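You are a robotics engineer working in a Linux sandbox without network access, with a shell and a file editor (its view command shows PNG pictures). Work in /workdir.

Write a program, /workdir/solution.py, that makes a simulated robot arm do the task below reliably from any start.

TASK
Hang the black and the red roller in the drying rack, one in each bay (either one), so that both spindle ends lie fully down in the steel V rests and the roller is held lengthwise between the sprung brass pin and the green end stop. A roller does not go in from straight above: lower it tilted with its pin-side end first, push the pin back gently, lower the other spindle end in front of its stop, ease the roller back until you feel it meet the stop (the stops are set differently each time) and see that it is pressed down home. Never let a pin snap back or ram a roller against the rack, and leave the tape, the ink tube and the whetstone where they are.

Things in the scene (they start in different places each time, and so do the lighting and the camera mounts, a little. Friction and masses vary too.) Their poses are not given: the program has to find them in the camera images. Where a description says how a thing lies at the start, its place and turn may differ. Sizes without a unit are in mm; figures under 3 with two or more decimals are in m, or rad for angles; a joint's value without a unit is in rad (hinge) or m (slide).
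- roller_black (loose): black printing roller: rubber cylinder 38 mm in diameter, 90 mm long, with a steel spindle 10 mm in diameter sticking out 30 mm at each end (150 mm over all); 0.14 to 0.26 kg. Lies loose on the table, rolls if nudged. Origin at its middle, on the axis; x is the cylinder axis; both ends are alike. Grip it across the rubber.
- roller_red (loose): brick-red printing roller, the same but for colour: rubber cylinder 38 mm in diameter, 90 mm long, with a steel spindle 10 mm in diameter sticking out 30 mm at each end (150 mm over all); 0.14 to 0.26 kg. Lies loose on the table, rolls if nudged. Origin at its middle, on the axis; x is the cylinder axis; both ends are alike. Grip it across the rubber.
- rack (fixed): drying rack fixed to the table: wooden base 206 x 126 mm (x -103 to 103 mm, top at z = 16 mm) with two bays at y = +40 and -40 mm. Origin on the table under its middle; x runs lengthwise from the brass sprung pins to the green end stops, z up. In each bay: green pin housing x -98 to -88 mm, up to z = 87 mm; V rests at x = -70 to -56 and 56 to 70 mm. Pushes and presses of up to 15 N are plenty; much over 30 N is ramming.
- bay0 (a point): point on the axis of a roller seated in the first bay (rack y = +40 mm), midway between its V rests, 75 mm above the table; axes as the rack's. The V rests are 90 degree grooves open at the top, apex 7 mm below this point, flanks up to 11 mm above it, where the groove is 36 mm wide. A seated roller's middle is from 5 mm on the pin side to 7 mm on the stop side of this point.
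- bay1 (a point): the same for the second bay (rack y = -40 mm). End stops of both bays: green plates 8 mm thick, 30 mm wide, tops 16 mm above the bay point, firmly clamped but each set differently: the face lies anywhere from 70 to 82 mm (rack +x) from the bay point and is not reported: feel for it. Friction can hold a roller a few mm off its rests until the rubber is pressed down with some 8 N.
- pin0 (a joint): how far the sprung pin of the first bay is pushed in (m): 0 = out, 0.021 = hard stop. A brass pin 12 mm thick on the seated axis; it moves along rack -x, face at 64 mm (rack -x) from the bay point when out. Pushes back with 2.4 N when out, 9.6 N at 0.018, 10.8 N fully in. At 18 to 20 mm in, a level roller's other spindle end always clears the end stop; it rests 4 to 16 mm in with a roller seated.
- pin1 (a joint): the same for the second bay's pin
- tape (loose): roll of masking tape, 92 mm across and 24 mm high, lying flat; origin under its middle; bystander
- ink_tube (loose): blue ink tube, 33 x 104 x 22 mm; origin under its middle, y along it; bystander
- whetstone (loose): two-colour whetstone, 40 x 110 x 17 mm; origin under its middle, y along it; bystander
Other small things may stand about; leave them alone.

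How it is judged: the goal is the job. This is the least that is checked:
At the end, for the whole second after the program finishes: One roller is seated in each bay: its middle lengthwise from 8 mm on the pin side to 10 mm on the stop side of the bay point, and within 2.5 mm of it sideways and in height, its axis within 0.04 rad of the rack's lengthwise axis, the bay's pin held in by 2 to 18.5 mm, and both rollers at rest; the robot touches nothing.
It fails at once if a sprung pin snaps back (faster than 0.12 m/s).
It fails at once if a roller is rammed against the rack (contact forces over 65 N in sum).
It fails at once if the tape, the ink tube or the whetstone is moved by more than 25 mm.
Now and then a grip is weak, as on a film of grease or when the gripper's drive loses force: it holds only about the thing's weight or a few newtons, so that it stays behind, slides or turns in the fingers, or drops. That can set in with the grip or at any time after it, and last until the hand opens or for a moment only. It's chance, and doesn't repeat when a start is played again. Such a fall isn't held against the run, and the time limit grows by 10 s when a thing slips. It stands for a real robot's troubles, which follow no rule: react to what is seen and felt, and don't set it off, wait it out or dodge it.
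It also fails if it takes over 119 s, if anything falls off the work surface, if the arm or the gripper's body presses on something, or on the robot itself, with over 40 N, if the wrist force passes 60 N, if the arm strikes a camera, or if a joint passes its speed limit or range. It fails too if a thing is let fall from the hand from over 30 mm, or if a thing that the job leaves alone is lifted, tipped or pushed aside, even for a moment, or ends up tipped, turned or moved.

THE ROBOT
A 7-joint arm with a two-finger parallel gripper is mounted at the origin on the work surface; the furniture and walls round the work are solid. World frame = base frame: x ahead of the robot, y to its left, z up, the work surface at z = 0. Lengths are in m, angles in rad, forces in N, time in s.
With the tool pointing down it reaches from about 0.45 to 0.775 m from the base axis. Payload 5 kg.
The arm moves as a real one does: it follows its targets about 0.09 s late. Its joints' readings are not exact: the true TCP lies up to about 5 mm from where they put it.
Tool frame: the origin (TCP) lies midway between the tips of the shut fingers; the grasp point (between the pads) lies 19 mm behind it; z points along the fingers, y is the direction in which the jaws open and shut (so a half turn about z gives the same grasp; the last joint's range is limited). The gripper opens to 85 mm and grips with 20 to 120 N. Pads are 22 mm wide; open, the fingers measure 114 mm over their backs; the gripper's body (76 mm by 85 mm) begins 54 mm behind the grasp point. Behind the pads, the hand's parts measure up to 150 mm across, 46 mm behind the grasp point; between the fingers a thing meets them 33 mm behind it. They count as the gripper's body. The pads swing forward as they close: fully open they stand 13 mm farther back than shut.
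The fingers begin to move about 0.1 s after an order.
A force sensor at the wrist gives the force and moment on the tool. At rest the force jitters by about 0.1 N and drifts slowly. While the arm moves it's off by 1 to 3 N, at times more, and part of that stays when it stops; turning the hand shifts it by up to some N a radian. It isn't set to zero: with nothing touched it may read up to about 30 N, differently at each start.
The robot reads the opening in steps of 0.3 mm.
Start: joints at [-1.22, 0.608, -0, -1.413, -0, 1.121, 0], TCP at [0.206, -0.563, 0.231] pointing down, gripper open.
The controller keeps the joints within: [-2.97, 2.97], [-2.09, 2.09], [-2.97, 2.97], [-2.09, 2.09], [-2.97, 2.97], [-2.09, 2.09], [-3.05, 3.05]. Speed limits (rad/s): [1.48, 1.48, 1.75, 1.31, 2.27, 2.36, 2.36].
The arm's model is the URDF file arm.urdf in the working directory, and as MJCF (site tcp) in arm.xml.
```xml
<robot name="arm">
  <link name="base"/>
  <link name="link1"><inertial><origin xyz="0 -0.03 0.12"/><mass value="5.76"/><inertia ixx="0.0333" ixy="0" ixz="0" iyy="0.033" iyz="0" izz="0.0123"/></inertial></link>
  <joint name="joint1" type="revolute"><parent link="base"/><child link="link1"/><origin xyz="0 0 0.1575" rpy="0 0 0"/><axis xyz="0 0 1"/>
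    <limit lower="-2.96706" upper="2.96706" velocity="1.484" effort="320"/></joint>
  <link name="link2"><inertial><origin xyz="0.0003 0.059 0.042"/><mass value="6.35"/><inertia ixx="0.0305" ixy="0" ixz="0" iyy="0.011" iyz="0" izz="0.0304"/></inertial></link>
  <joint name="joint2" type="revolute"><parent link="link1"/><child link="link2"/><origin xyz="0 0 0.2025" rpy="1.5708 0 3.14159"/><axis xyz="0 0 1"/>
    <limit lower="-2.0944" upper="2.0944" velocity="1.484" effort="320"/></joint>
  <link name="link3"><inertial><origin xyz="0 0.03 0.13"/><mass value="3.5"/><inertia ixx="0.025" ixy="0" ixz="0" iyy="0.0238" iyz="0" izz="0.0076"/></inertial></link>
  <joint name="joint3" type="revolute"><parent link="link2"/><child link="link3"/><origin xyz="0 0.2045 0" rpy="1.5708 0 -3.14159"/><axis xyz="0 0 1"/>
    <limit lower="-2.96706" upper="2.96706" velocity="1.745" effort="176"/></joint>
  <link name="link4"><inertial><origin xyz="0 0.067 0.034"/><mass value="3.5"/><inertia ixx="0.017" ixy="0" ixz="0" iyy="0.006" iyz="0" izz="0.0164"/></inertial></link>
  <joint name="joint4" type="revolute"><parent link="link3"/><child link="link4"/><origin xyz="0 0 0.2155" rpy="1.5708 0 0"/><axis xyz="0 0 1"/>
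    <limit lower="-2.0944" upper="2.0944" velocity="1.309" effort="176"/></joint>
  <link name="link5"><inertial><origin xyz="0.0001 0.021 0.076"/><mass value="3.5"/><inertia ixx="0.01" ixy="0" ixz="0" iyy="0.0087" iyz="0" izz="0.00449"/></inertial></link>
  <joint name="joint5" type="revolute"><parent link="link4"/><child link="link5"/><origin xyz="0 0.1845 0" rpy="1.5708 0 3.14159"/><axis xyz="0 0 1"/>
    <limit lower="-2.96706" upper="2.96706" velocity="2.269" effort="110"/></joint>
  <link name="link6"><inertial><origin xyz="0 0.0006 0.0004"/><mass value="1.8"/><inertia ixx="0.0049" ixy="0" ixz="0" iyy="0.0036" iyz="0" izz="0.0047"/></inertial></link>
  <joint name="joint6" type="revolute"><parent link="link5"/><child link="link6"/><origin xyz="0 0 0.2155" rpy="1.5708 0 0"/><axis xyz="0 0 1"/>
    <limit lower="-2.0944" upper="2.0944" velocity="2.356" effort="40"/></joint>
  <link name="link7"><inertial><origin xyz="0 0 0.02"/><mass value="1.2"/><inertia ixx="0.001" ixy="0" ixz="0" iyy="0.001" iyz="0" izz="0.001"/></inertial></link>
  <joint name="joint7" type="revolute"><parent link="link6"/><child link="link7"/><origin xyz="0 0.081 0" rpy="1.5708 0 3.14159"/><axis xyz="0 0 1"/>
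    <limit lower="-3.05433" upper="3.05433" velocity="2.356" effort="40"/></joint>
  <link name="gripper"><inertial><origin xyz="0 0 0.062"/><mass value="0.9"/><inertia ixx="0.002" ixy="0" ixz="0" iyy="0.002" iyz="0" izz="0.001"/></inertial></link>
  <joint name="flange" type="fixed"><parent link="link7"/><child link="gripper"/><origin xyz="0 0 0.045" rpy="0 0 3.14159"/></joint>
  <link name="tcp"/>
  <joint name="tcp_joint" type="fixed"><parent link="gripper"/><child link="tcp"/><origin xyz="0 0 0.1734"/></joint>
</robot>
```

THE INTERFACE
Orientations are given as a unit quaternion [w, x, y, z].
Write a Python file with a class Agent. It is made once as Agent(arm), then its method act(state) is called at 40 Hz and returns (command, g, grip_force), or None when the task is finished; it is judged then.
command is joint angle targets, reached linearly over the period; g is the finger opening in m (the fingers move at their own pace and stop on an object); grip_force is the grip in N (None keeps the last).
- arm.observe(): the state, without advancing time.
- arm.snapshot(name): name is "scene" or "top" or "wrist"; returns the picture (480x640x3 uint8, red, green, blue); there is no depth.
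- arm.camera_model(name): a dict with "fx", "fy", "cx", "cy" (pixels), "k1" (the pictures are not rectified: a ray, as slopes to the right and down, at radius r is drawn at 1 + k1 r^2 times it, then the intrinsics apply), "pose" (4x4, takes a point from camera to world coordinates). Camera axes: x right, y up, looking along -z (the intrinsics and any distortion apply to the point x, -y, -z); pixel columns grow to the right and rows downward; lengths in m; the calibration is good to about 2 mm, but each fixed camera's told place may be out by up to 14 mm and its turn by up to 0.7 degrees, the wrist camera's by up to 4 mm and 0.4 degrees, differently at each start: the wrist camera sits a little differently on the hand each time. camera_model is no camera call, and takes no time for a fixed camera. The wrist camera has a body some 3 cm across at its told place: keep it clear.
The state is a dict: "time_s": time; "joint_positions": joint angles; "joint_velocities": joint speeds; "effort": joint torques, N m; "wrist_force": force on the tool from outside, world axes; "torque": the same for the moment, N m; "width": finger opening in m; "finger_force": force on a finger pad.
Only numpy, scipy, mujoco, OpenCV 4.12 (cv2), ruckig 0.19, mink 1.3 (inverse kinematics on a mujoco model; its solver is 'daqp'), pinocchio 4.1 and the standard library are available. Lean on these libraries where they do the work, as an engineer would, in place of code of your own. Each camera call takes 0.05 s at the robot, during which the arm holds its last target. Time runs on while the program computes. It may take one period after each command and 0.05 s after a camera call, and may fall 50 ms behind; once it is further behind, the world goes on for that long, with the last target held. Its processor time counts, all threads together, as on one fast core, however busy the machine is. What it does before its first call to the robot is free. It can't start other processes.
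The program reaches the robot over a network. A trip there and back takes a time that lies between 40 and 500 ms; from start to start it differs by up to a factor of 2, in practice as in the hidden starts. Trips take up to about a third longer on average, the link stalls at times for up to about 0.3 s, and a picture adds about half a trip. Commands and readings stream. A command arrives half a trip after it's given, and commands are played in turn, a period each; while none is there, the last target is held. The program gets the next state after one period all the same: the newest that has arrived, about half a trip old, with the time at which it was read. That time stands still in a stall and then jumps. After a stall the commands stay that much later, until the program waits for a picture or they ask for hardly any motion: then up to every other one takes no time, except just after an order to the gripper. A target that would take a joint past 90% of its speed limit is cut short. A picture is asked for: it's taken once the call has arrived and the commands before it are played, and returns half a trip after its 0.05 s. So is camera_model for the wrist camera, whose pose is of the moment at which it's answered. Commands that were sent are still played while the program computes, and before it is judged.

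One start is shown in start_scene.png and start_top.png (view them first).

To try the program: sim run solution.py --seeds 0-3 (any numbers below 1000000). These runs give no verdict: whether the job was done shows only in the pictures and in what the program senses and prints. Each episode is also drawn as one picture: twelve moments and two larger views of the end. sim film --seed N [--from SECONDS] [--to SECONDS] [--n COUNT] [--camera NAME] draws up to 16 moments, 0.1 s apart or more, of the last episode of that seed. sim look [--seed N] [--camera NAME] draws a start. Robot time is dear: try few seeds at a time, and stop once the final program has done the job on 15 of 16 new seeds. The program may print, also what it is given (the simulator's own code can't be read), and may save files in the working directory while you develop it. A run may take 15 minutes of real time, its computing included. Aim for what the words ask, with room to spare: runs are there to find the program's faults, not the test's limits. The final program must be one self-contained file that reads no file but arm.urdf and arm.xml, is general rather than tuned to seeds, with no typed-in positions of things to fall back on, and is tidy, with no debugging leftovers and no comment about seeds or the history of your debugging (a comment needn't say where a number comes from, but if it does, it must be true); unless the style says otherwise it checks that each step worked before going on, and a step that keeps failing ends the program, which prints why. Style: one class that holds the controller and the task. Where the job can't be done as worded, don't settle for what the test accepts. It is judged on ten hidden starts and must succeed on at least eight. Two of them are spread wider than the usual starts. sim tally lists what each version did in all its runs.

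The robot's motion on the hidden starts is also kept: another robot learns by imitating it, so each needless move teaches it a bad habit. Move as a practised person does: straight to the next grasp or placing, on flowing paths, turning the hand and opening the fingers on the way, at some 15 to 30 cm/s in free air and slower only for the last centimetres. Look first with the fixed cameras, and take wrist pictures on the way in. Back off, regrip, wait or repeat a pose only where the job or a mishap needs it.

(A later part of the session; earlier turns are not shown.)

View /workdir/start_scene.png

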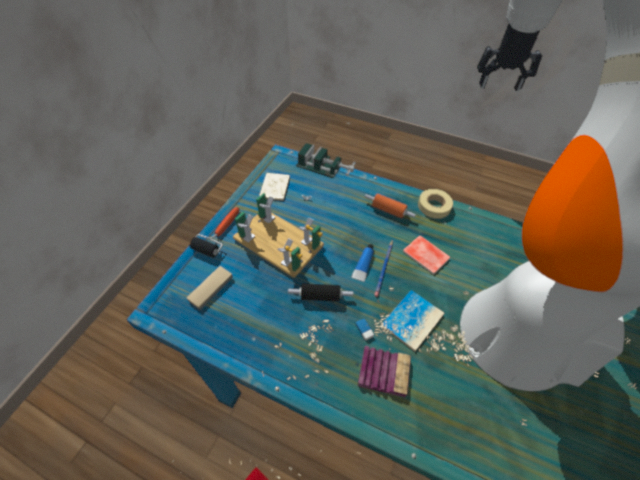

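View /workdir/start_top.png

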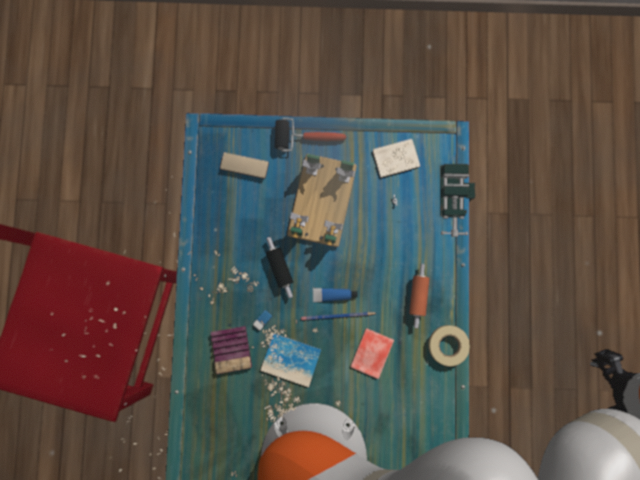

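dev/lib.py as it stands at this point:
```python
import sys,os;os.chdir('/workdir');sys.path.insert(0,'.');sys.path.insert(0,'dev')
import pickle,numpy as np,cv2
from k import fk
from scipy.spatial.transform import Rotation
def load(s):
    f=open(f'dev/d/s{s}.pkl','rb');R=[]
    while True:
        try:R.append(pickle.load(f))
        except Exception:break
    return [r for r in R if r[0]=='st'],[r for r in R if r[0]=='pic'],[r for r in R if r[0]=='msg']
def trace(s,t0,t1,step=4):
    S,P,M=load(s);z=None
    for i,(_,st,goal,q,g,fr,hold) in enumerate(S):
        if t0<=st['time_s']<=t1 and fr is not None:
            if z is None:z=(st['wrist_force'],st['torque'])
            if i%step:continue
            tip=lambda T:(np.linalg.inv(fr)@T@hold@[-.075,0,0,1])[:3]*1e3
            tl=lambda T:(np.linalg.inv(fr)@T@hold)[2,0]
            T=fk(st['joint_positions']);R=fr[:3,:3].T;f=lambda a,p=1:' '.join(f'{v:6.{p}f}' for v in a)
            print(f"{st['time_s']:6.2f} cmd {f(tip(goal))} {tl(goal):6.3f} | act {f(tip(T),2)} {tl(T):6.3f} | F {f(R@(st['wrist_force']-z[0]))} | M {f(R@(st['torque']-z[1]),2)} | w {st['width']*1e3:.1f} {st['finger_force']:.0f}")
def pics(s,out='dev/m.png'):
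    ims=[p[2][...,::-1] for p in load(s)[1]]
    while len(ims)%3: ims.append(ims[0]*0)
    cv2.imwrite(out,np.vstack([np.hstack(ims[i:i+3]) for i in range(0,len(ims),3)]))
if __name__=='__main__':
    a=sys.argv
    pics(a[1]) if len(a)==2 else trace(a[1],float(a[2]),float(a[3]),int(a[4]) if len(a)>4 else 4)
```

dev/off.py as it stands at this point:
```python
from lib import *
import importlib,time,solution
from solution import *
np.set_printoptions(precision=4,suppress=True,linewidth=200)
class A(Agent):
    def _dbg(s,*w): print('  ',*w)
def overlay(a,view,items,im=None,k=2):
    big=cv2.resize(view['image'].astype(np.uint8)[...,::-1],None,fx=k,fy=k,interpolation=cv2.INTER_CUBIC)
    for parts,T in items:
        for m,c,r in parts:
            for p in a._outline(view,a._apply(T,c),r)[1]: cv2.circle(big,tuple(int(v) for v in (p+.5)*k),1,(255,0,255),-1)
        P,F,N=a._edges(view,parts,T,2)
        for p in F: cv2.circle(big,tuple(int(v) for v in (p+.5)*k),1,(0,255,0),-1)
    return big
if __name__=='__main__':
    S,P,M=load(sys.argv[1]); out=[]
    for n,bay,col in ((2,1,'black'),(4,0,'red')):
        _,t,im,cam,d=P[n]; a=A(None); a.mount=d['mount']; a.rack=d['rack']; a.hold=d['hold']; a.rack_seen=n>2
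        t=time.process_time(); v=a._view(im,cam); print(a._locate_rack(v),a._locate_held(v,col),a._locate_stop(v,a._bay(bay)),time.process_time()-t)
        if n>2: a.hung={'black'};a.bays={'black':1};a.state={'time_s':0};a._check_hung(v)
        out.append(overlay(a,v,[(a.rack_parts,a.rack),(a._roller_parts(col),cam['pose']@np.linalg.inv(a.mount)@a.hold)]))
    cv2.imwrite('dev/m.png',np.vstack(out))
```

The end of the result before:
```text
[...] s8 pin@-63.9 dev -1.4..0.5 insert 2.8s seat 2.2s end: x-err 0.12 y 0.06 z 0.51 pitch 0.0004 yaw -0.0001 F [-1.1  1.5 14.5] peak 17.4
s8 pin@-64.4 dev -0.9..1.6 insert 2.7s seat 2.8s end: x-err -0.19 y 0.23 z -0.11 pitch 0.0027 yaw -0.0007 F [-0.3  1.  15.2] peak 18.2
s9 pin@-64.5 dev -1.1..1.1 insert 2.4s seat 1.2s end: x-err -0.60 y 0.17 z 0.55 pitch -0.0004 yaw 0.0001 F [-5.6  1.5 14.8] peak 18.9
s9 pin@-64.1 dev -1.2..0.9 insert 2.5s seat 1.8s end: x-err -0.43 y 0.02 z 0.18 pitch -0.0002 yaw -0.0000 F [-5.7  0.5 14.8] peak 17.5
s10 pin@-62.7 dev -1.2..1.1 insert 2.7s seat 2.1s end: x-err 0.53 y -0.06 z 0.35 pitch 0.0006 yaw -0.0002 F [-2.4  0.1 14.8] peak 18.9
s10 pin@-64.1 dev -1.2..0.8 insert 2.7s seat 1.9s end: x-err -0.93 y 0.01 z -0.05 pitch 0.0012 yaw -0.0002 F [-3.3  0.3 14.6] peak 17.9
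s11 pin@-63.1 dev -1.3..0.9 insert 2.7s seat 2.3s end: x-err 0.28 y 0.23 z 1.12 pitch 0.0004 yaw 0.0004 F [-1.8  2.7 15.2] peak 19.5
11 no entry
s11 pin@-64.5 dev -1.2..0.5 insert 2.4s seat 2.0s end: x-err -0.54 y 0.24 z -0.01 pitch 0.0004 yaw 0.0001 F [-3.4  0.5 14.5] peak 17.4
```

```bash
cd /workdir; python3 dev/lib.py 6 20 23 4; echo; python3 dev/lib.py 6 32.5 35.6 4; echo; python3 dev/lib.py 11 8.4 11.3 4; echo;  python3 dev/lib.py 11 21.4 22.8 3; grep -E "s: (rack|stop)|^seed" dev/last.txt | cut -c1-130
cat > dev/ov.py <<'E'
from off import *
out=[]
for arg in sys.argv[1:]:
    s,t0=arg.split(':'); S,P,M=load(s); _,t,im,cam,d=min(P,key=lambda p:abs(p[1]-float(t0)))
    a=A(None); a.mount=d['mount']; a.rack=d['rack']; a.hold=d['hold']; v=a._view(im,cam)
    ms=[m[2] for m in M if abs(m[1]-t)<1e-6]; items=[]
    if any(m.startswith('held') for m in ms):
        c=[x[2].split()[1] for x in M if x[2].startswith('roller') and x[1]<t][-1]; a._locate_held(v,c); items.append((a._roller_parts(c),v['pose']@np.linalg.inv(a.mount)@a.hold))
    if any(m.startswith('roller') for m in ms):
        c=[m.split()[1] for m in ms if m.startswith('roller')][0]; a.rollers=d['rollers']; items.append((a._roller_parts(c),a._locate_roller(v,c,True)))
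    else:
      a._locate_rack(v); items.append((a.rack_parts,a.rack))
    for m in ms:
        if m.startswith('check'):
            c=m.split()[1]; bay=int([x[2] for x in M if f'{c} roller is pressed' in x[2]][0][-1])
            items.append((a._roller_parts(c),a._fit_roller(v,c,a._bay(bay),[.01,.005,.005,.05,.05,0],(12,6,3,2))[0]))
    out.append(overlay(a,v,items))
cv2.imwrite('dev/m.png',np.vstack(out))
E
python3 dev/ov.py 6:6.7 11:20
```

View /workdir/dev/m.png

```text
 20.00 cmd  -66.1   -0.0    2.5  0.218 | act -59.21  -0.00   2.44  0.218 | F    0.0    0.0    0.0 | M   0.00   0.00   0.00 | w 36.0 70
 20.10 cmd  -68.6   -0.0    2.5  0.218 | act -60.85   0.01   2.42  0.218 | F   -0.2   -0.3   -1.0 | M   0.01  -0.01   0.00 | w 36.0 70
 20.15 cmd  -71.1   -0.0    2.5  0.218 | act -61.92  -0.01   2.45  0.218 | F   -0.1    0.3   -0.4 | M   0.01   0.00  -0.01 | w 36.0 70
 20.15 cmd  -73.6   -0.0    2.5  0.218 | act -61.92  -0.01   2.45  0.218 | F   -0.1    0.3   -0.4 | M   0.01   0.00  -0.01 | w 36.0 70
 20.40 cmd  -76.1   -0.0    2.5  0.218 | act -66.85   0.00   2.57  0.219 | F    2.8   -0.2   -1.0 | M   0.04  -0.77  -0.01 | w 36.0 70
 20.50 cmd  -78.6   -0.0    2.5  0.218 | act -67.23  -0.00   2.58  0.219 | F    3.8   -0.2   -0.7 | M   0.01  -0.85  -0.01 | w 36.0 70
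 20.60 cmd  -81.0   -0.0    2.5  0.218 | act -69.16  -0.01   2.56  0.219 | F    4.2   -0.7   -0.5 | M   0.02  -0.99   0.01 | w 36.0 70
 20.70 cmd  -82.3   -0.0    2.5  0.218 | act -71.50   0.00   2.60  0.219 | F    5.1   -0.5   -0.9 | M   0.08  -1.19  -0.01 | w 36.0 70
 20.80 cmd  -82.5   -0.0    2.5  0.218 | act -73.89   0.00   2.61  0.220 | F    6.1   -0.4   -1.2 | M   0.08  -1.38  -0.00 | w 36.0 70
 20.89 cmd  -82.5   -0.0    2.5  0.217 | act -76.09   0.00   2.67  0.220 | F    6.8   -0.2   -0.5 | M   0.09  -1.56  -0.01 | w 36.0 70
 21.00 cmd  -82.7   -0.0    2.4  0.207 | act -78.66   0.01   2.68  0.220 | F    7.5   -0.2   -0.7 | M   0.10  -1.76  -0.01 | w 36.0 70
 21.10 cmd  -82.8   -0.0    2.3  0.189 | act -80.61  -0.00   2.70  0.220 | F    9.0   -0.5   -0.5 | M   0.12  -1.92  -0.01 | w 36.0 70
 21.20 cmd  -83.0   -0.0    2.2  0.171 | act -81.44  -0.02   2.73  0.220 | F    8.9   -0.2   -1.0 | M   0.11  -1.98  -0.01 | w 36.0 70
 21.30 cmd  -83.1   -0.0    2.1  0.152 | act -81.63   0.03   2.71  0.219 | F    9.2    0.1   -0.9 | M   0.11  -2.02  -0.01 | w 36.0 70
 21.40 cmd  -83.2   -0.0    2.0  0.133 | act -81.76  -0.01   2.67  0.210 | F    9.2    0.1   -0.3 | M   0.15  -2.02  -0.03 | w 36.0 70
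 21.51 cmd  -83.3   -0.0    1.8  0.114 | act -81.89  -0.01   2.54  0.193 | F    9.4    0.1   -0.4 | M   0.07  -2.04  -0.03 | w 36.0 70
 21.60 cmd  -83.4   -0.0    1.7  0.096 | act -82.03  -0.02   2.41  0.176 | F    9.6   -1.1   -0.2 | M   0.03  -2.08  -0.01 | w 36.0 70
 21.71 cmd  -83.4   -0.0    1.6  0.077 | act -82.14  -0.03   2.28  0.156 | F    8.8    0.1    0.3 | M  -0.02  -2.09  -0.02 | w 36.0 70
 21.80 cmd  -83.4   -0.0    1.4  0.058 | act -82.25  -0.04   2.16  0.139 | F    9.7    0.1    0.3 | M  -0.06  -2.12  -0.03 | w 36.0 70
 21.90 cmd  -83.4   -0.0    1.3  0.039 | act -82.34  -0.06   2.03  0.120 | F    9.0   -0.1    0.9 | M  -0.10  -2.13  -0.03 | w 36.0 70
 22.00 cmd  -83.3   -0.0    1.2  0.020 | act -82.38  -0.09   1.89  0.101 | F    9.2    0.1    0.2 | M  -0.14  -2.16  -0.03 | w 36.0 70
 22.10 cmd  -83.3   -0.0    1.0  0.005 | act -82.39  -0.10   1.77  0.083 | F    8.8   -0.9    0.6 | M  -0.19  -2.13  -0.05 | w 36.0 70
 22.20 cmd  -83.2   -0.0    1.0  0.000 | act -82.41  -0.09   1.63  0.064 | F    9.1   -1.2    1.6 | M  -0.24  -2.14  -0.02 | w 36.0 70
 22.27 cmd  -82.6   -0.0    1.0  0.000 | act -82.40  -0.11   1.53  0.049 | F    8.4   -1.9    1.6 | M  -0.27  -2.13  -0.01 | w 36.0 70
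 22.40 cmd  -81.4   -0.0    1.0  0.000 | act -82.35  -0.12   1.33  0.026 | F    9.0   -1.7    0.8 | M  -0.33  -2.10  -0.01 | w 36.0 70
 22.51 cmd  -80.2   -0.0    1.0  0.000 | act -82.21  -0.06   1.31  0.010 | F    7.1    0.5    9.9 | M   0.15  -1.89   0.10 | w 36.0 71
 22.59 cmd  -79.6    0.0    1.0  0.000 | act -82.11   0.03   1.38  0.004 | F    4.9    1.1   14.8 | M   0.26  -1.54   0.17 | w 36.0 72
 22.70 cmd  -80.3    0.0    1.1  0.001 | act -81.87   0.08   1.45  0.002 | F    0.5    2.3   15.0 | M   0.44  -0.78   0.32 | w 36.0 72
 22.80 cmd  -81.7    0.0    1.3  0.004 | act -81.12   0.23   1.40  0.001 | F   -1.6    3.4   14.8 | M   0.66  -0.19   0.52 | w 36.0 72
 22.90 cmd  -82.1    0.0    1.4  0.004 | act -80.08   0.19   1.40  0.001 | F   -3.4    3.4   17.2 | M   0.63   0.18   0.52 | w 36.0 72
 23.00 cmd  -81.9   -0.2    3.0 -0.024 | act -79.23   0.00   3.06 -0.028 | F   -2.5    2.9   16.2 | M   0.61   0.04   0.52 | w 36.0 72

 32.52 cmd  -63.6   -0.0    2.5  0.218 | act -58.67  -0.02   2.46  0.218 | F    0.1    0.2    0.1 | M  -0.00  -0.01   0.00 | w 36.7 42
 32.62 cmd  -66.0   -0.0    2.5  0.218 | act -59.05  -0.02   2.43  0.218 | F    0.2    0.4    0.4 | M  -0.00  -0.01   0.00 | w 36.7 42
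 32.71 cmd  -68.5   -0.0    2.5  0.218 | act -60.29   0.04   2.41  0.218 | F    0.0   -0.3   -0.7 | M  -0.00  -0.01   0.01 | w 36.7 42
 32.83 cmd  -71.0   -0.0    2.5  0.218 | act -63.06   0.01   2.43  0.218 | F    0.1    1.3    0.2 | M   0.01  -0.00   0.01 | w 36.7 42
 32.93 cmd  -73.4   -0.0    2.5  0.218 | act -65.34  -0.01   2.46  0.218 | F    3.1    0.8   -0.0 | M   0.02  -0.62   0.01 | w 36.7 42
 33.02 cmd  -75.8    0.0    2.5  0.218 | act -67.42   0.03   2.54  0.219 | F    3.0    0.6    1.1 | M   0.03  -0.62   0.00 | w 36.7 42
 33.14 cmd  -77.1   -0.0    2.5  0.218 | act -70.29  -0.00   2.54  0.219 | F    3.8   -0.0    0.6 | M   0.05  -0.79   0.00 | w 35.7 72
 33.23 cmd  -77.3    0.0    2.5  0.218 | act -72.45   0.02   2.58  0.219 | F    4.0   -0.3    0.8 | M   0.04  -0.96  -0.00 | w 35.7 72
 33.33 cmd  -77.3   -0.0    2.5  0.217 | act -74.74   0.04   2.59  0.219 | F    4.9    0.0    1.0 | M   0.05  -1.14   0.00 | w 35.7 72
 33.42 cmd  -77.4   -0.0    2.4  0.207 | act -75.98   0.03   2.65  0.220 | F    5.5   -0.4    1.0 | M   0.04  -1.25   0.00 | w 35.7 72
 33.52 cmd  -77.6   -0.0    2.3  0.189 | act -76.64   0.03   2.63  0.220 | F    6.6   -0.0    1.4 | M   0.04  -1.31   0.01 | w 35.7 72
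 33.62 cmd  -77.7   -0.0    2.2  0.171 | act -76.73   0.03   2.63  0.219 | F    6.2   -0.2    1.3 | M   0.03  -1.31   0.00 | w 35.7 72
 33.73 cmd  -77.9   -0.0    2.1  0.152 | act -76.85  -0.00   2.59  0.211 | F    6.0   -0.1    1.5 | M  -0.06  -1.31  -0.01 | w 35.7 72
 33.83 cmd  -78.0   -0.0    1.9  0.133 | act -76.99  -0.00   2.50  0.196 | F    6.7   -0.9    2.0 | M  -0.11  -1.33  -0.00 | w 35.7 72
 33.92 cmd  -78.1   -0.0    1.8  0.114 | act -77.05  -0.02   2.39  0.182 | F    6.3   -0.3    2.4 | M  -0.12  -1.36  -0.01 | w 35.7 72
 34.03 cmd  -78.1   -0.0    1.7  0.096 | act -77.20  -0.02   2.24  0.160 | F    6.4   -0.8    2.2 | M  -0.16  -1.39  -0.00 | w 35.7 72
 34.14 cmd  -78.1   -0.0    1.6  0.077 | act -77.33  -0.05   2.09  0.140 | F    6.7   -0.9    2.5 | M  -0.19  -1.40  -0.00 | w 35.7 72
 34.22 cmd  -78.1   -0.0    1.4  0.058 | act -77.39  -0.07   2.01  0.126 | F    6.3   -1.8    2.5 | M  -0.24  -1.41   0.01 | w 35.7 72
 34.33 cmd  -78.1   -0.0    1.3  0.039 | act -77.46  -0.09   1.86  0.104 | F    6.2   -2.2    3.0 | M  -0.31  -1.40   0.01 | w 35.7 72
 34.43 cmd  -78.1   -0.0    1.2  0.020 | act -77.49  -0.11   1.74  0.085 | F    6.9   -1.2    3.8 | M  -0.36  -1.41   0.03 | w 35.7 72
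 34.52 cmd  -78.0   -0.0    1.0  0.005 | act -77.50  -0.15   1.62  0.067 | F    6.6   -1.7    3.5 | M  -0.42  -1.39   0.03 | w 35.7 72
 34.64 cmd  -77.9   -0.0    1.0  0.000 | act -77.48  -0.09   1.46  0.045 | F    6.4   -0.9    4.1 | M  -0.26  -1.41  -0.01 | w 35.7 72
 34.74 cmd  -77.4   -0.0    1.0  0.000 | act -77.47  -0.08   1.30  0.026 | F    6.1   -1.0    4.1 | M  -0.19  -1.38  -0.05 | w 35.7 72
 34.83 cmd  -76.2   -0.0    1.0  0.000 | act -77.37  -0.00   1.20  0.013 | F    4.9    0.5    6.1 | M   0.10  -1.41   0.00 | w 35.7 73
 34.93 cmd  -74.9   -0.0    1.0  0.000 | act -77.21   0.13   1.27  0.004 | F    2.8    2.1   12.8 | M   0.33  -1.15   0.10 | w 35.7 73
 35.03 cmd  -75.3    0.0    1.1  0.001 | act -77.04   0.21   1.29  0.002 | F    0.0    2.7   12.4 | M   0.59  -0.65   0.19 | w 35.7 73
 35.13 cmd  -76.7    0.2    1.2  0.002 | act -76.58   0.28   1.29 -0.000 | F   -8.9    3.6   17.2 | M   0.69   1.21   0.13 | w 35.7 74
 35.23 cmd  -77.2    0.2    1.3  0.003 | act -76.30   0.29   1.35 -0.003 | F  -20.1    4.0   24.7 | M   0.79   3.55   0.07 | w 35.7 75
 35.33 cmd  -74.5   -0.2    0.9 -0.013 | act -73.62  -0.07   0.99 -0.018 | F  -16.5    3.6   20.4 | M   0.71   2.76   0.06 | w 35.7 75

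  8.41 cmd  -66.1    0.0    2.5  0.218 | act -59.83   0.03   2.44  0.218 | F    0.0    0.0    0.0 | M   0.00   0.00   0.00 | w 36.0 70
  8.51 cmd  -68.6    0.0    2.5  0.218 | act -61.92  -0.02   2.45  0.218 | F    0.3    0.3   -1.0 | M  -0.00   0.02   0.01 | w 36.0 70
  8.61 cmd  -71.1    0.0    2.5  0.218 | act -64.11   0.01   2.50  0.219 | F    2.5   -0.1   -0.1 | M  -0.01  -0.63  -0.00 | w 36.0 70
  8.71 cmd  -73.6    0.0    2.5  0.218 | act -66.38  -0.00   2.54  0.219 | F    2.8    0.2   -0.2 | M  -0.00  -0.79  -0.01 | w 36.0 70
  8.80 cmd  -76.1    0.0    2.5  0.218 | act -68.45   0.03   2.56  0.219 | F    4.4   -0.1    0.5 | M  -0.01  -0.97  -0.00 | w 36.0 70
  8.91 cmd  -78.6   -0.0    2.5  0.218 | act -71.04   0.03   2.60  0.219 | F    5.1   -0.1    0.1 | M  -0.02  -1.17  -0.00 | w 36.0 70
  9.01 cmd  -80.5    0.0    2.5  0.218 | act -73.45   0.02   3.04  0.213 | F    6.3   -0.5   -0.9 | M  -0.03  -1.41  -0.01 | w 36.0 70
  9.11 cmd  -81.2    0.0    2.5  0.218 | act -75.76   0.04   3.67  0.206 | F    6.9   -0.8   -2.3 | M  -0.06  -1.65  -0.01 | w 36.0 70
  9.21 cmd  -81.2   -0.0    2.5  0.218 | act -78.06   0.05   4.24  0.199 | F    8.9   -0.8   -2.2 | M  -0.05  -1.84  -0.01 | w 36.0 70
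  9.31 cmd  -81.3    0.0    2.5  0.213 | act -79.62   0.04   4.67  0.193 | F    8.4    0.5   -2.7 | M  -0.05  -1.98   0.00 | w 36.0 70
  9.40 cmd  -81.4   -0.0    2.4  0.199 | act -80.13   0.05   4.81  0.192 | F    8.8    0.7   -2.5 | M  -0.02  -2.01  -0.00 | w 36.0 70
  9.50 cmd  -81.6   -0.0    2.2  0.180 | act -80.17   0.05   4.75  0.191 | F    9.0    0.4   -2.2 | M  -0.03  -2.02  -0.00 | w 36.0 70
  9.61 cmd  -81.7    0.0    2.1  0.161 | act -80.31   0.01   4.07  0.191 | F    8.8    0.2   -0.1 | M  -0.09  -1.99   0.01 | w 36.0 70
  9.71 cmd  -81.9   -0.0    2.0  0.143 | act -80.53  -0.00   3.04  0.190 | F    8.4    0.2    2.0 | M  -0.08  -1.91   0.00 | w 36.0 71
  9.81 cmd  -82.0    0.0    1.9  0.124 | act -80.73   0.00   2.46  0.178 | F    9.1   -0.6    3.6 | M  -0.11  -1.90   0.01 | w 36.0 71
  9.91 cmd  -82.0   -0.0    1.7  0.105 | act -80.77  -0.01   2.28  0.161 | F    8.2   -0.9    3.9 | M  -0.18  -1.91   0.02 | w 36.0 71
 10.00 cmd  -82.1    0.0    1.6  0.086 | act -80.86  -0.03   2.17  0.144 | F    8.8   -0.0    3.7 | M  -0.22  -1.89   0.04 | w 36.0 71
 10.11 cmd  -82.1   -0.0    1.5  0.067 | act -80.93  -0.03   2.02  0.123 | F    9.7   -0.2    4.4 | M  -0.27  -1.90   0.06 | w 36.0 71
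 10.21 cmd  -82.1   -0.0    1.4  0.048 | act -81.04  -0.05   1.88  0.104 | F    9.9   -1.6    4.1 | M  -0.31  -1.87   0.06 | w 36.0 71
 10.30 cmd  -82.0    0.0    1.2  0.030 | act -81.09  -0.06   1.75  0.087 | F    9.6   -1.8    4.9 | M  -0.36  -1.81   0.08 | w 36.0 71
 10.41 cmd  -82.0    0.0    1.1  0.012 | act -81.12  -0.05   1.60  0.067 | F    8.7   -1.0    4.8 | M  -0.32  -1.77   0.09 | w 36.0 71
 10.50 cmd  -81.9    0.0    1.0  0.002 | act -81.13  -0.07   1.47  0.049 | F    9.5   -0.5    4.6 | M  -0.30  -1.76   0.09 | w 36.0 71
 10.61 cmd  -81.7    0.0    1.0 -0.000 | act -81.08  -0.06   1.30  0.029 | F    8.9   -0.8    4.6 | M  -0.25  -1.77   0.08 | w 36.0 71
 10.70 cmd  -80.8   -0.0    1.0 -0.000 | act -81.00   0.02   1.18  0.014 | F    8.4    1.0    7.0 | M   0.13  -1.82   0.09 | w 36.0 71
 10.80 cmd  -79.5    0.0    1.0 -0.000 | act -80.88   0.11   1.17  0.005 | F    7.0    2.1   11.9 | M   0.40  -1.69   0.19 | w 36.0 72
 10.90 cmd  -78.6    0.0    1.0  0.000 | act -80.71   0.17   1.21  0.002 | F    4.3    3.6   12.0 | M   0.67  -1.22   0.28 | w 36.0 72
 11.01 cmd  -79.3    0.1    1.1  0.001 | act -79.87   0.24   1.18  0.002 | F    3.5    4.3   10.0 | M   0.85  -1.06   0.41 | w 36.0 72
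 11.11 cmd  -80.5    0.2    1.2  0.002 | act -78.66   0.26   1.19  0.001 | F    2.9    4.2   10.0 | M   0.84  -0.95   0.45 | w 36.0 72
 11.21 cmd  -80.7    0.2    1.2  0.002 | act -78.16   0.27   1.17  0.002 | F    4.4    4.1    8.5 | M   0.82  -1.18   0.44 | w 36.0 72

 21.44 cmd  -58.6   -0.0    2.5  0.218 | act -58.10  -0.00   8.32  0.218 | F   -0.2   -1.1    0.4 | M  -0.01  -0.00   0.02 | w 36.4 53
 21.51 cmd  -59.2   -0.0    2.5  0.218 | act -58.47  -0.03   4.88  0.218 | F   -0.7   -1.8   -2.0 | M  -0.01   0.01   0.01 | w 36.4 53
 21.58 cmd  -60.6   -0.0    2.5  0.218 | act -58.65  -0.05   2.99  0.218 | F   -0.9   -1.1   -1.0 | M  -0.01  -0.00   0.00 | w 36.4 53
 21.67 cmd  -62.4   -0.0    2.5  0.218 | act -58.68  -0.05   2.51  0.218 | F   -1.1   -0.5   -0.5 | M  -0.02  -0.01   0.01 | w 36.4 53
 21.74 cmd  -64.3   -0.0    2.5  0.218 | act -58.94  -0.02   2.45  0.218 | F   -0.7   -0.7   -0.3 | M  -0.02  -0.02   0.02 | w 36.4 53
 21.82 cmd  -66.1   -0.0    2.5  0.218 | act -59.82  -0.05   2.43  0.218 | F   -1.3   -0.8   -0.0 | M  -0.01  -0.03   0.01 | w 36.4 53
 21.89 cmd  -68.0   -0.0    2.5  0.218 | act -61.35  -0.01   2.44  0.218 | F   -0.8   -0.1   -0.4 | M  -0.02  -0.02  -0.00 | w 36.4 53
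 21.96 cmd  -69.9   -0.0    2.5  0.218 | act -62.94  -0.02   2.43  0.218 | F   -1.5   -0.6   -0.2 | M  -0.01  -0.01   0.00 | w 36.4 53
 22.02 cmd  -71.8   -0.0    2.5  0.218 | act -64.36  -0.00   2.45  0.218 | F    1.5   -0.4   -0.4 | M  -0.03  -0.56  -0.00 | w 36.4 53
 22.11 cmd  -73.6   -0.0    2.5  0.218 | act -66.35   0.01   2.52  0.219 | F    2.4   -1.5    0.4 | M  -0.07  -0.71   0.01 | w 36.4 53
 22.19 cmd  -75.4   -0.0    2.5  0.218 | act -68.33   0.03   2.55  0.219 | F    3.9   -1.4    0.5 | M  -0.08  -0.87   0.00 | w 36.4 53
 22.27 cmd  -76.5   -0.0    2.5  0.218 | act -70.21   0.05   2.55  0.219 | F    2.7   -0.8    0.1 | M  -0.05  -0.65   0.00 | w 36.4 51
 22.33 cmd  -76.3    0.0    2.5  0.218 | act -71.83   0.04   2.56  0.219 | F    3.7   -0.9    0.7 | M  -0.06  -0.90   0.00 | w 36.0 73
 22.42 cmd  -75.0    0.0    2.5  0.218 | act -73.64   0.05   2.57  0.219 | F    4.9   -0.8    0.5 | M  -0.07  -1.05   0.00 | w 36.0 73
 22.48 cmd  -73.0    0.0    2.5  0.219 | act -74.98   0.07   2.58  0.219 | F    5.1   -0.9    0.3 | M  -0.08  -1.14  -0.00 | w 36.0 73
 22.56 cmd  -71.3    0.0    2.5  0.219 | act -75.70   0.09   2.62  0.219 | F    5.2   -1.0    0.6 | M  -0.07  -1.19   0.00 | w 36.0 73
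 22.64 cmd  -70.8    0.0    2.5  0.219 | act -75.42   0.02   2.60  0.219 | F    4.6   -1.5    0.4 | M  -0.11  -1.07   0.00 | w 36.0 73
 22.72 cmd  -70.8    0.0    2.5  0.219 | act -74.02   0.06   2.60  0.219 | F    4.2   -1.4    0.2 | M  -0.15  -0.97   0.01 | w 36.0 73
seed 6: ran (40.55 s, 1.3 s of it while the program computed)
     18.2 s: rack [569.9673 -44.5829   0.5013] [-0.0013  0.0072 -0.0599] 262 was [568.8386 -42.4844   0.    ] -0.0476
     18.2 s: stop 71.27 29 [(71.3, 29), (71.3, 29), (72.3, 14), (79.0, 0), (82.0, 0)]
     30.8 s: rack [570.8529 -45.9992   1.039 ] [-0.0114  0.0057 -0.0578] 306 was [569.9673 -44.5829   0.5013] -0.0599
     30.8 s: stop 76.5244 27 [(72.6, 5), (72.7, 6), (76.5, 27), (76.5, 27), (82.0, 0)]
     39.1 s: rack [570.099  -45.2968   0.8469] [-0.0012  0.0071 -0.0559] 207 was [570.8529 -45.9992   1.039 ] -0.0578
seed 7: ran (29.74 s, 0.42 s of it while the program computed)
      7.6 s: rack [557.3727 -32.6883  -1.9236] [-0.0037  0.0092 -0.1163] 242 was [562.0418 -30.7636   0.    ] -0.1115
      7.6 s: stop 75.493 29 [(70.0, 0), (75.5, 29), (75.5, 28), (75.5, 29), (82.0, 0)]
     20.9 s: rack [560.0083 -33.6089  -0.6204] [-0.0122  0.0073 -0.1171] 307 was [557.3727 -32.6883  -1.9236] -0.1164
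     20.9 s: stop 76.1034 27 [(72.3, 6), (72.5, 6), (76.1, 25), (76.1, 27), (82.0, 0)]
     28.3 s: rack [558.491  -33.4646  -0.8038] [-0.0056  0.0074 -0.1191] 204 was [560.0083 -33.6089  -0.6204] -0.1171
seed 8: ran (30.51 s, 0.54 s of it while the program computed)
      7.1 s: rack [498.2077 -73.943   -2.216 ] [-0.0047  0.0079  0.1243] 245 was [498.6601 -68.9111   0.    ] 0.1236
      7.1 s: stop 74.5319 22 [(70.0, 0), (74.5, 22), (74.5, 22), (79.0, 0), (82.0, 0)]
     20.2 s: rack [498.6756 -75.445   -0.5025] [-0.0157  0.0055  0.1181] 315 was [498.2077 -73.943   -2.216 ] 0.1243
     20.2 s: stop 72.144 32 [(72.1, 32), (72.2, 32), (72.2, 30), (79.0, 0), (82.0, 0)]
     29.0 s: rack [498.6274 -74.2962  -0.9319] [-0.0052  0.0055  0.1218] 193 was [498.6756 -75.445   -0.5025] 0.118
seed 9: ran (25.76 s, 0.53 s of it while the program computed)
      6.5 s: rack [596.1311 -21.0921  -1.6841] [-0.0052  0.0017  0.1178] 204 was [598.881  -21.7736   0.    ] 0.112
      6.5 s: stop 78.7246 17 [(70.0, 0), (73.0, 0), (78.7, 17), (78.7, 17), (84.9, 8)]
     17.0 s: rack [596.8404 -22.224   -0.3899] [-0.0152 -0.0011  0.119 ] 231 was [596.1311 -21.0921  -1.6841] 0.1177
     17.0 s: stop 81.1954 19 [(70.0, 0), (73.0, 0), (76.0, 0), (81.1, 17), (81.2, 19)]
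     24.3 s: rack [596.1261 -21.4337  -1.0912] [-0.005   0.0024  0.1203] 183 was [596.8404 -22.224   -0.3899] 0.119
seed 10: ran (28.96 s, 0.47 s of it while the program computed)
      7.3 s: rack [563.8478  -9.2675  -4.2069] [ 0.0021  0.003  -0.1504] 228 was [568.8804  -6.9421   0.    ] -0.1607
      7.3 s: stop 73.1923 26 [(73.2, 24), (73.2, 26), (73.2, 26), (79.0, 0), (82.0, 0)]
     19.8 s: rack [565.8733 -10.4178  -3.6472] [-0.0081  0.0028 -0.1532] 314 was [563.8478  -9.2675  -4.2069] -0.1504
     19.8 s: stop 73.855 27 [(73.0, 23), (73.9, 27), (73.9, 27), (79.0, 0), (82.0, 0)]
     27.5 s: rack [564.5496 -10.4483  -3.5905] [-0.0023  0.0038 -0.1548] 208 was [565.8733 -10.4178  -3.6472] -0.1532
seed 11: ran (62.16 s, 2.11 s of it while the program computed)
      6.6 s: rack [480.2349 -48.5744  -4.3537] [-0.0073  0.0057 -0.2118] 270 was [481.148  -47.8541   0.    ] -0.2061
      6.6 s: stop 72.592 28 [(72.6, 28), (72.6, 28), (72.6, 25), (79.0, 0), (82.0, 0)]
     20.0 s: rack [481.1407 -49.4558  -2.0668] [-0.0142  0.0062 -0.2108] 300 was [480.2349 -48.5744  -4.3537] -0.2118
     20.0 s: stop 76.8975 27 [(72.5, 7), (72.6, 7), (76.9, 26), (76.9, 27), (82.0, 0)]
     53.0 s: rack [481.1302 -49.5061  -2.0704] [-0.0151  0.0058 -0.2115] 287 was [481.1407 -49.4558  -2.0668] -0.2109
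     53.0 s: stop 76.8891 27 [(72.7, 7), (72.8, 7), (76.9, 24), (76.9, 27), (82.0, 0)]
     60.7 s: rack [480.5697 -49.2039  -3.0828] [-0.0089  0.0039 -0.2088] 203 was [481.1302 -49.5061  -2.0704] -0.2115
seed 6 drawn, picture: /workdir/pics/film_15_6.png
seed 7 drawn, picture: /workdir/pics/film_15_7.png
seed 8 drawn, picture: /workdir/pics/film_15_8.png
seed 9 drawn, picture: /workdir/pics/film_15_9.png
seed 10 drawn, picture: /workdir/pics/film_15_10.png
seed 11 drawn, picture: /workdir/pics/film_15_11.png
   held [ 1.1886 -1.3685  1.9231] [ 0.01   -0.0044] 88 free [ 1.4026 -1.5759  1.9482] [ 0.0221 -0.0635] 92
   rack [569.6188 -46.0906   0.4572] [-0.0013  0.0073 -0.0579] 264 was [568.8386 -42.4844   0.    ] -0.047628756130414084
   held [ 0.0203  0.1033 -2.556 ] [-0.001  -0.0012] 96 free [ 0.0475  0.0569 -2.4044] [ 0.0006 -0.0076] 97
   rack [481.1405 -49.4564  -2.0742] [-0.0142  0.0062 -0.2108] 301 was [480.2349 -48.5744  -4.3537] -0.21183200299856045
```

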